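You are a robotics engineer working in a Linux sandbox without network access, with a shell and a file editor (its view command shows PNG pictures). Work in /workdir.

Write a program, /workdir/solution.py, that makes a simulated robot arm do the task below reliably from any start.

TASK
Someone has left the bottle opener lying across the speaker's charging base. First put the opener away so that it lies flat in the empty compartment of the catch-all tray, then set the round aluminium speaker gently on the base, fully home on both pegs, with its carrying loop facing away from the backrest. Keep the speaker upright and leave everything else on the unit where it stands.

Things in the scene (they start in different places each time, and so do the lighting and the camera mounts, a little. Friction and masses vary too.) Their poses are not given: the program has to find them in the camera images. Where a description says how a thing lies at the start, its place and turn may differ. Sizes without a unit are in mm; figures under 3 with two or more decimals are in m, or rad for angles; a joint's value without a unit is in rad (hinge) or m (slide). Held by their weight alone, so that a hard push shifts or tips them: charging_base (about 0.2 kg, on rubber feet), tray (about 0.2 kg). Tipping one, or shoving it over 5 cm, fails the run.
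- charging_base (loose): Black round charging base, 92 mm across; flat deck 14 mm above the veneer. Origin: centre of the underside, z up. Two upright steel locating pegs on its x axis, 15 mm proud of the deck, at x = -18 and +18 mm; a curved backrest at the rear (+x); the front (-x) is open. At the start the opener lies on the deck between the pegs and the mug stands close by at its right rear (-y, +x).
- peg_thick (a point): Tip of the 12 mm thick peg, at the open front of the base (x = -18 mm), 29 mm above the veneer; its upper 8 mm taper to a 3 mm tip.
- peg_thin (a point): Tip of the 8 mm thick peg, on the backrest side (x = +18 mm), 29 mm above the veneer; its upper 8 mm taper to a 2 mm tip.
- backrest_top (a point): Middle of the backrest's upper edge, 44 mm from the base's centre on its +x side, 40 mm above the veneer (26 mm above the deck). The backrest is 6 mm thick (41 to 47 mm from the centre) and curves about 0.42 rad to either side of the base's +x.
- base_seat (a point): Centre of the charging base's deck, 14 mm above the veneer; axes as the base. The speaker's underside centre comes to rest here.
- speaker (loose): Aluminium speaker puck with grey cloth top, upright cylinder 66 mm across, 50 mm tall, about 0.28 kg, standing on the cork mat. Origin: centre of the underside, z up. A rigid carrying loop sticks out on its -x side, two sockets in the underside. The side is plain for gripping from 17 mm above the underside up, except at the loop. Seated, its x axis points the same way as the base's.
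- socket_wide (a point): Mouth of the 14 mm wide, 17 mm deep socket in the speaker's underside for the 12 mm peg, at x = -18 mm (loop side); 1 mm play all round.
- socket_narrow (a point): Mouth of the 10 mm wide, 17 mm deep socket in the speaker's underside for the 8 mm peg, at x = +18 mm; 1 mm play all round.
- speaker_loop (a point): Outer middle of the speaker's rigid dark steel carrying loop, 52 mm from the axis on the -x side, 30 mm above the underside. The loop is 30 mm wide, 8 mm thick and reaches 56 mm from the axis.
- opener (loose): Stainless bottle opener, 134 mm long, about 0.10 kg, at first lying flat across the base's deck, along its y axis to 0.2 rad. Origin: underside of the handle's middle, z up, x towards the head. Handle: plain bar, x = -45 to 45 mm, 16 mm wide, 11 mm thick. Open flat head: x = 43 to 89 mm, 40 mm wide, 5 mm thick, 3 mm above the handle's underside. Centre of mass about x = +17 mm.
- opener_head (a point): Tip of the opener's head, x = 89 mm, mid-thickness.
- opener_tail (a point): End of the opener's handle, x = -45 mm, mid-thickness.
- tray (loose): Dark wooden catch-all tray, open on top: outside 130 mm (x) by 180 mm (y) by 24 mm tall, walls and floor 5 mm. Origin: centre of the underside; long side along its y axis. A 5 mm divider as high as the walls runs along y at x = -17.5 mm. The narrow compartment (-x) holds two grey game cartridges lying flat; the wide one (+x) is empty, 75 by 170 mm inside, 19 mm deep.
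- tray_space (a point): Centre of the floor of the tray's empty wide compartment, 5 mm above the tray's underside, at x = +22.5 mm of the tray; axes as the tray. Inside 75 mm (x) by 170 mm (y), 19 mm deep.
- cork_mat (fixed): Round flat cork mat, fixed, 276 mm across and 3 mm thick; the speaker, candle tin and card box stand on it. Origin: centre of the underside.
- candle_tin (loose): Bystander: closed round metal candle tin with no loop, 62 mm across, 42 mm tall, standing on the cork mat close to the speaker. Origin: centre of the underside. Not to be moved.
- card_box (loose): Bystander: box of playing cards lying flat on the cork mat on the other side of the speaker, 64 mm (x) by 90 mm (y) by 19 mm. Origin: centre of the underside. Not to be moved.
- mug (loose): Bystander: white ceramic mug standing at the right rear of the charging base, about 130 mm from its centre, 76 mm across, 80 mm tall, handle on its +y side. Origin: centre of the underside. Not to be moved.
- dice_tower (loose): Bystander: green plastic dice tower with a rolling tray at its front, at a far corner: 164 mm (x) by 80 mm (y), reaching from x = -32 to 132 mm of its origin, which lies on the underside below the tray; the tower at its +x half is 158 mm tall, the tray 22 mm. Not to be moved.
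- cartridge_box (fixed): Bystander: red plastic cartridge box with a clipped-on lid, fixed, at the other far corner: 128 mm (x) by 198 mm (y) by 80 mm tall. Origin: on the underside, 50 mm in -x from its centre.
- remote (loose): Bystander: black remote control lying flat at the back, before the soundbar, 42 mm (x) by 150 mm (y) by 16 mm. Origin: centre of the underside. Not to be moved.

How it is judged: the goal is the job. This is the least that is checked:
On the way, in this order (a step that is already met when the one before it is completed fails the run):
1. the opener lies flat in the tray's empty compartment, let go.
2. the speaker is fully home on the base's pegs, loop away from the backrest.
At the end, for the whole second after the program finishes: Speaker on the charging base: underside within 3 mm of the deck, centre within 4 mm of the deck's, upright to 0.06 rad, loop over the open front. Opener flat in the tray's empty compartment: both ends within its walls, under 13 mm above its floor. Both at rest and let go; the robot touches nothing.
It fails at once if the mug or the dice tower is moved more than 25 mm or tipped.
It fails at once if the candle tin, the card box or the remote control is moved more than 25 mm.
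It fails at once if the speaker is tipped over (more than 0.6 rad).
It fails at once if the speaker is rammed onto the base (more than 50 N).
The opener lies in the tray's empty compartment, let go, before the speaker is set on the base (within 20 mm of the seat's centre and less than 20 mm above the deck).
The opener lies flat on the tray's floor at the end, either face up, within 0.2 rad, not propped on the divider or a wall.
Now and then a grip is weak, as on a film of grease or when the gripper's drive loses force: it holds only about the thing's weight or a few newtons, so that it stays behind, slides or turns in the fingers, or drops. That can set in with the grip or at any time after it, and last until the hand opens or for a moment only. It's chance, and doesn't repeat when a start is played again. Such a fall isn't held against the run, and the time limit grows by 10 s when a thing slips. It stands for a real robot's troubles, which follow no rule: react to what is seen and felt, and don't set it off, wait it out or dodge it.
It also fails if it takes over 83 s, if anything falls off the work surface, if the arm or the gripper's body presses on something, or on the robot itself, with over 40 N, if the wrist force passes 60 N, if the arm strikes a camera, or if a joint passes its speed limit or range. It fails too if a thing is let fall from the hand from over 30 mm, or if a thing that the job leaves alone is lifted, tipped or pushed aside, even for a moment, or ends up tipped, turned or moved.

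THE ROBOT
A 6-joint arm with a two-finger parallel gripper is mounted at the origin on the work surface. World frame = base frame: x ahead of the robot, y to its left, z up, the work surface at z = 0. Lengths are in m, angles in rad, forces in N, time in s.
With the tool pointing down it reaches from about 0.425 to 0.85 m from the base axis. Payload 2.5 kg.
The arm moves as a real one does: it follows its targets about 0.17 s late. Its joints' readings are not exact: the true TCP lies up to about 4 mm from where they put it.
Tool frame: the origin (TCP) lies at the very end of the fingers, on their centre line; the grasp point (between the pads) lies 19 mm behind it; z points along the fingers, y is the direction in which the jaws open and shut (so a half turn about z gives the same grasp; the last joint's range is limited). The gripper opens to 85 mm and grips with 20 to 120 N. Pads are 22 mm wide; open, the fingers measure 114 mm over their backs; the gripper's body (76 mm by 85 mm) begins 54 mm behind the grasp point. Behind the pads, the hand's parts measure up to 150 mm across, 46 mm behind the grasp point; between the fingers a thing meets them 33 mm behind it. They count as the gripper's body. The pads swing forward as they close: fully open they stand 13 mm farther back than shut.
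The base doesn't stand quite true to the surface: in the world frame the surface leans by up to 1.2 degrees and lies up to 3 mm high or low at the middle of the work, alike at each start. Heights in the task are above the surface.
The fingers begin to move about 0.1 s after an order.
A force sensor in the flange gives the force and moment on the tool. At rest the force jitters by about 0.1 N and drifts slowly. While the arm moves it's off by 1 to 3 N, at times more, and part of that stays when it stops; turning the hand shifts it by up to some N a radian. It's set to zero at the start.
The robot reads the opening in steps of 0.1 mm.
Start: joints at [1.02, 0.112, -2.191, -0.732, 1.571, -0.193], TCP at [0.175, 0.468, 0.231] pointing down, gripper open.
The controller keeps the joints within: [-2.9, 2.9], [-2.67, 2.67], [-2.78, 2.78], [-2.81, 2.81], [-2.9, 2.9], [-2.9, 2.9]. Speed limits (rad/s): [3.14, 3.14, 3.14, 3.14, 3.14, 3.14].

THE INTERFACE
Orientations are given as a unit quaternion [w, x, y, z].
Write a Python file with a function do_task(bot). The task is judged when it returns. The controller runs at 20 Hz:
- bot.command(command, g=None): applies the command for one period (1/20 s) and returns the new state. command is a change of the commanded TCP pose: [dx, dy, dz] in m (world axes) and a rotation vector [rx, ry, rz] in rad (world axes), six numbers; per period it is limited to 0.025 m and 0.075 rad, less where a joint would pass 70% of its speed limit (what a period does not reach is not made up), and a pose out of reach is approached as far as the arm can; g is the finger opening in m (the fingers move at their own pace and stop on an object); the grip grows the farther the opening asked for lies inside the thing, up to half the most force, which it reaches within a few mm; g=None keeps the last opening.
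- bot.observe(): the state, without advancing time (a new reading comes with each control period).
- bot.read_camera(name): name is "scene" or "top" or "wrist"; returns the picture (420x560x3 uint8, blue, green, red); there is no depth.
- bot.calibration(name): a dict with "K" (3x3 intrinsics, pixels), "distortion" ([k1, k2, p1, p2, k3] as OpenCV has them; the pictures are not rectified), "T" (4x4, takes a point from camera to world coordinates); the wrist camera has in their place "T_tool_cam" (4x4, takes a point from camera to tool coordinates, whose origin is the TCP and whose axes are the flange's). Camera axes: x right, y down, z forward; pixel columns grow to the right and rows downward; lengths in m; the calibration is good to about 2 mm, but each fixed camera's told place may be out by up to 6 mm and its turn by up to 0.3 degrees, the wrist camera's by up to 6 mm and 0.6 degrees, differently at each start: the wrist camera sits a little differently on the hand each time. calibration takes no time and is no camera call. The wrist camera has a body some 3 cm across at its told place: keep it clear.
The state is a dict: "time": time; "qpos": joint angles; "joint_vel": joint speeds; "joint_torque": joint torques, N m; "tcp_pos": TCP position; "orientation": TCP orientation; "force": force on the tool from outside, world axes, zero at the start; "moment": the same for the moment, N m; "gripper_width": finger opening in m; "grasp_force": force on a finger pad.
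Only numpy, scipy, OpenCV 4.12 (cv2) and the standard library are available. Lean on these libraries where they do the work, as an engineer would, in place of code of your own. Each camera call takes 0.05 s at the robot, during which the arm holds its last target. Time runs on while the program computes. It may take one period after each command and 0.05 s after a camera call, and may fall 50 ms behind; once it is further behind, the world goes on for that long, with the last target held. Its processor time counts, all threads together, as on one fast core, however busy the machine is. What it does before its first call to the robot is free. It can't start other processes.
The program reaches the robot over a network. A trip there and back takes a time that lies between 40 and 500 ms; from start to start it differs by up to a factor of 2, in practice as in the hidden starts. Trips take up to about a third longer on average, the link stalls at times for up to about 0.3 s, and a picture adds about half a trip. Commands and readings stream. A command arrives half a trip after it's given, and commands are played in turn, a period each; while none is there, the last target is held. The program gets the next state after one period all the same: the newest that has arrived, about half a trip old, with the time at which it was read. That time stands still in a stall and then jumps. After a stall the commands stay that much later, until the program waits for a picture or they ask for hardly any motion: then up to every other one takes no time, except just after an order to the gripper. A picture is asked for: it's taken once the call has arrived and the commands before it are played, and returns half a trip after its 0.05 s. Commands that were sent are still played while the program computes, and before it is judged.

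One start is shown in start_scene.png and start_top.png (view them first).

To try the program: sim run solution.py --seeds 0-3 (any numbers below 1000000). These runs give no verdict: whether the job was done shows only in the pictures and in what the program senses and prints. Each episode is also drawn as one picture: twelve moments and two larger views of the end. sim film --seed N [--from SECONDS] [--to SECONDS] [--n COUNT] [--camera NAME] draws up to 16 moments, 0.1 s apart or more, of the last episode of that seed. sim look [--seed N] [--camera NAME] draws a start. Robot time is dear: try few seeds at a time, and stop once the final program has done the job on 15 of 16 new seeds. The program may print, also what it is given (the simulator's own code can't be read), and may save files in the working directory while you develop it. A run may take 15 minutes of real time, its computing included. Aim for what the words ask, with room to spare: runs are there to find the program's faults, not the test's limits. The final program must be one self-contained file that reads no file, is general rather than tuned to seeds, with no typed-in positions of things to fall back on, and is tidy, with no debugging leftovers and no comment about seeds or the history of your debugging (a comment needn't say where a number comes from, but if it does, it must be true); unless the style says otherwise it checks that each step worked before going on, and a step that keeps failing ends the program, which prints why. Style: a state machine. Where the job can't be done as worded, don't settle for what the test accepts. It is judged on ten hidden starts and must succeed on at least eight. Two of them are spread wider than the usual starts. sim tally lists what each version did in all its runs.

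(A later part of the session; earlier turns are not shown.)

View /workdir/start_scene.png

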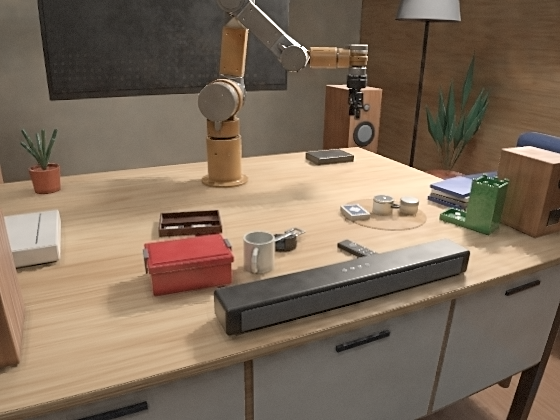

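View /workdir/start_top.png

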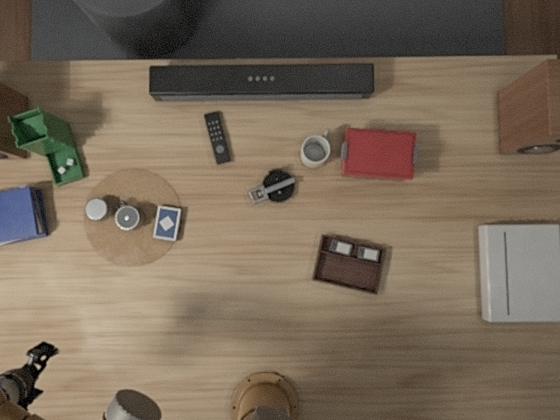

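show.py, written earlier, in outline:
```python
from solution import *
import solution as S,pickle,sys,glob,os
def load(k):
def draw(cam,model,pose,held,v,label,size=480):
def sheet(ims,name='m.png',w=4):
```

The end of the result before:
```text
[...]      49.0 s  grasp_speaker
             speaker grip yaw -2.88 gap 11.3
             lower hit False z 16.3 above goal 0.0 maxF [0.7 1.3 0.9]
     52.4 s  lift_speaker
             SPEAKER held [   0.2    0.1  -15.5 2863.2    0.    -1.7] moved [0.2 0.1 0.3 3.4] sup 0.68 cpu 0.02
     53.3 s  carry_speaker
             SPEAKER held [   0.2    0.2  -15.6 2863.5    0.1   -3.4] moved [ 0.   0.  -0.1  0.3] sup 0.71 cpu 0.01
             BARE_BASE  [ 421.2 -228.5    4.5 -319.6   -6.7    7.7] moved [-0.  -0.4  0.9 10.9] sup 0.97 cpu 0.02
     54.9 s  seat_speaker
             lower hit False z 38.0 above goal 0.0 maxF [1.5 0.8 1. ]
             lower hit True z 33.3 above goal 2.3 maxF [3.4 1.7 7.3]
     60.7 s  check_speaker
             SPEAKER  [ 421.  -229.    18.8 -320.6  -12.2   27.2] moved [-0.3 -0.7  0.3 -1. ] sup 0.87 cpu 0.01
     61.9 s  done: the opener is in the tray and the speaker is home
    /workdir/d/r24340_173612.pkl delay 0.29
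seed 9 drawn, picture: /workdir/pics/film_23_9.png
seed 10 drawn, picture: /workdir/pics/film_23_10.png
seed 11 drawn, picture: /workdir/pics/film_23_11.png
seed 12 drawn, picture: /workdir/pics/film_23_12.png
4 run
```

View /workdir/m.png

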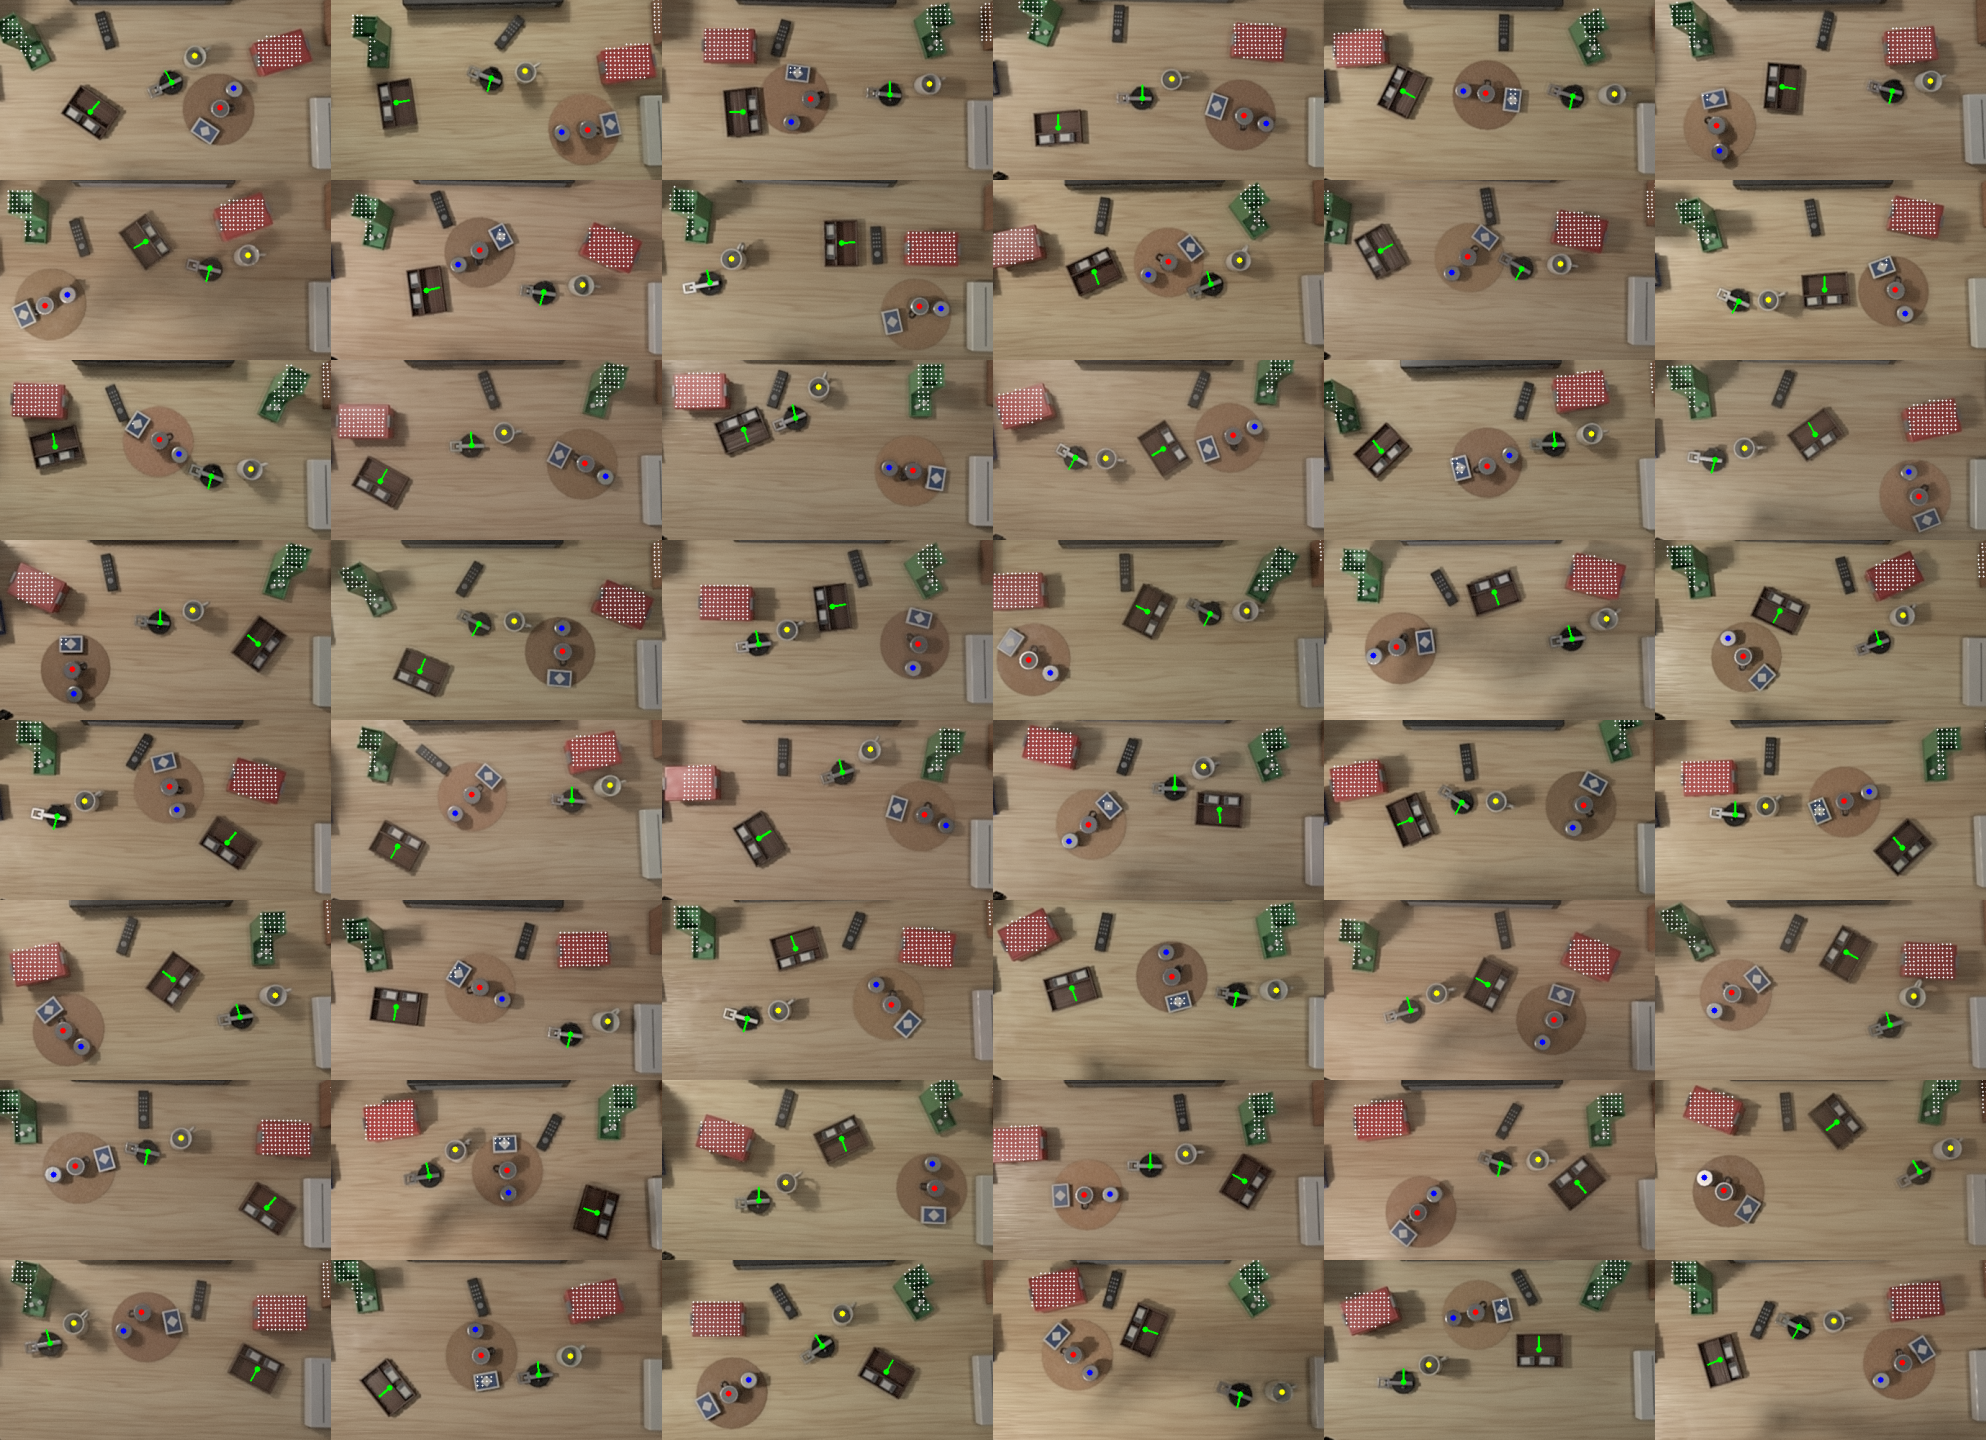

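```bash
cd /workdir; python3 - <<'E'
from show import *
R=load('d/r24360_980610.pkl'); cam=WristCamera(R['cal']['wrist']); ims=[]
F=[f for f in R['fits'] if f[1]=='SPEAKER']
for f in F[2:5]+F[8:10]:
    cam.errors=f[9]
    for v in f[7]: ims.append(draw(cam,SPEAKER,f[4],f[5],View(*v),f[0]))
R=load('d/r24330_767613.pkl'); ims+=[cv2.resize(p[2],(480,480)) for p in R['pics'][-4:-2]]
R=load('d/r24340_173612.pkl'); ims+=[cv2.resize(R['pics'][1][2],(480,480))]
R=load('d/r24336_93611.pkl'); cam=WristCamera(R['cal']['wrist'])
for f in [f for f in R['fits'] if f[1]=='OPENER'][2:4]:
    cam.errors=f[9]; ims.append(draw(cam,OPENER,f[4],f[5],View(*f[7][-1]),f[0]))
sheet(ims)
E
python3 show.py d/r24336_93611.pkl opener 19.8 26.6 3
```

View /workdir/m.png

```text
19.93 grasp_opener [527.8  96.9  27.3] [-0.4  0.3  2.2] F [-0.7  2.4 -1.1] w 32.0 gf 0 None
20.07 grasp_opener [527.8  96.8  26.9] [-0.3 -0.1  0.4] F [-0.6  2.8 -0.5] w 32.0 gf 0 None
20.22 grasp_opener [527.8  96.8  26.9] [-0.3 -0.2 -0.4] F [-0.8  3.  -0.8] w 32.0 gf 0 None
20.37 grasp_opener [527.8  96.8  26.9] [-0.2 -0.3 -0.4] F [-0.8  2.8 -0.7] w 32.0 gf 0 0.0010000000000000009
20.53 grasp_opener [527.8  96.8  26.9] [-0.1 -0.2 -0.4] F [-2.5  3.1  2. ] w 14.2 gf 55 0.0010000000000000009
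20.68 grasp_opener [527.8  96.8  26.9] [-0.1 -0.2 -0.3] F [-0.5  3.3  0.7] w 14.1 gf 61 None
20.82 stow_opener [527.8  96.8  28.7] [-0.1 -0.1 -2.1] F [-0.3  3.1 -0.3] w 14.7 gf 44 None
20.86 stow_opener [527.8  96.8  39.4] [ -0.   -0.2 -12.9] F [-0.1  3.4  0.2] w 14.8 gf 39 None
21.13 stow_opener [527.8  96.8  50.1] [ -0.   -0.3 -15.9] F [-0.9  2.8 -2.9] w 14.9 gf 34 None
21.27 stow_opener [527.8  96.8  57.9] [ -0.1  -0.3 -15.4] F [-0.7  2.9 -2. ] w 13.9 gf 64 None
21.43 stow_opener [527.8  96.8  78.7] [ -0.2  -0.3 -27.9] F [-0.5  2.6 -2.6] w 13.9 gf 65 None
21.57 stow_opener [527.8  98.3  80. ] [ -0.5  -1.7 -15.5] F [-0.7  2.  -2.3] w 13.9 gf 65 None
21.73 stow_opener [526.9 111.4  80. ] [  1.4 -14.5  -2.6] F [-0.6  2.5 -1.5] w 13.9 gf 65 None
21.88 stow_opener [524.7 132.6  80. ] [  1.  -30.5  -2.8] F [-0.3  2.6 -2.7] w 13.9 gf 65 None
22.02 stow_opener [522.3 150.   80. ] [  2.8 -31.9  -1.9] F [-0.1  1.8 -0.7] w 13.9 gf 65 None
22.18 stow_opener [521.6 154.1  80. ] [  1.3 -17.2  -1.6] F [-0.8  2.6 -1.5] w 13.9 gf 65 None
22.32 stow_opener [521.6 154.1  80. ] [-0.2 -5.3 -1.3] F [-1.1  2.8 -1.9] w 13.9 gf 65 None
22.48 stow_opener [521.6 154.1  80. ] [-0.5 -1.6 -1.1] F [-0.   2.7 -1.8] w 13.9 gf 65 None
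22.62 stow_opener [521.6 154.1  80. ] [-0.5 -0.6 -0.9] F [-0.4  2.  -1.5] w 13.9 gf 65 None
22.94 stow_opener [521.2 153.6  76.4] [0.1 0.2 3. ] F [-0.8  2.1 -1.6] w 13.9 gf 65 None
23.08 stow_opener [521.4 153.8  59.7] [ 1.1  0.3 17.1] F [-0.2  2.5 -0.1] w 13.9 gf 65 None
23.23 stow_opener [521.6 154.   43. ] [ 0.1  0.1 18.8] F [-1.5  2.6 -1.4] w 13.9 gf 65 None
23.38 stow_opener [521.8 154.2  26.3] [-0.1  0.  19. ] F [-0.3  2.8 -2.1] w 13.9 gf 65 None
23.53 stow_opener [521.9 154.3  18. ] [-0.1  0.1 10.8] F [ 0.3  2.2 -1.6] w 13.9 gf 65 None
23.68 stow_opener [521.9 154.3  18. ] [-0.5  0.2  1.6] F [-0.3  2.6 -1.9] w 13.9 gf 65 None
23.83 stow_opener [521.9 154.3  18. ] [0.6 0.4 1.2] F [-1.1  2.5 -1.4] w 13.9 gf 65 None
23.98 stow_opener [521.9 154.3  18. ] [0.7 0.4 1. ] F [-1.1  1.8 -1. ] w 13.9 gf 65 None
24.13 stow_opener [522.6 154.7  18.3] [-0.  -0.   0.4] F [-1.   1.8 -0.7] w 13.9 gf 65 None
24.28 stow_opener [522.5 154.6  16.8] [-0.   0.1  1.2] F [-0.3  2.   0.4] w 13.9 gf 65 None
24.44 stow_opener [522.4 154.6  15.4] [0.1 0.1 1.3] F [0.1 2.1 2.1] w 13.9 gf 65 None
24.58 stow_opener [522.4 154.6  16.7] [ 0.1  0.2 -1.1] F [0.6 1.3 3. ] w 13.9 gf 65 0.015300000000000001
24.73 stow_opener [522.4 154.6  16.7] [-0.3  0.2 -1.4] F [0.5 2.4 1.3] w 15.4 gf 20 0.015300000000000001
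24.88 stow_opener [522.4 154.6  16.7] [-0.2  0.2 -1.2] F [-0.2  2.7  1. ] w 15.4 gf 20 None
25.03 stow_opener [522.4 154.6  16.7] [-0.4  0.1 -1. ] F [-0.6  3.1  0.3] w 15.4 gf 20 None
25.18 stow_opener [522.4 154.6  16.7] [-0.4  0.1 -0.8] F [-0.8  3.3  0.6] w 15.4 gf 20 None
25.33 stow_opener [522.4 154.6  16.7] [-0.5  0.  -0.8] F [-0.7  3.3  0.4] w 15.4 gf 20 None
25.49 stow_opener [521.9 154.5  15.6] [-0.   0.   0.4] F [-0.6  3.1  0.2] w 15.4 gf 20 None
25.64 stow_opener [521.8 154.5  13.3] [0.1 0.1 2.7] F [-0.8  3.3  0.4] w 15.4 gf 20 None
25.77 stow_opener [521.8 154.4  11. ] [-0.1 -0.   3.5] F [-0.4  1.8  1.3] w 15.4 gf 20 None
25.93 stow_opener [521.7 154.3   8.6] [-0.3 -0.1  2.9] F [-0.4  1.8  0.8] w 15.4 gf 20 None
26.07 stow_opener [521.6 154.3   6.3] [-0.2  0.   3.1] F [-0.4  2.4  1.5] w 15.4 gf 20 None
26.24 stow_opener [521.6 154.2   4. ] [0.2 0.  3.1] F [-0.7  1.9  3.1] w 15.4 gf 20 None
26.38 stow_opener [521.5 154.1   1.7] [0.3 0.1 4.2] F [-0.8  1.8  3.5] w 15.4 gf 20 None
26.52 stow_opener [521.5 154.   -0.6] [0.6 0.1 5. ] F [-2.9  2.4  9.3] w 15.4 gf 21 None
```

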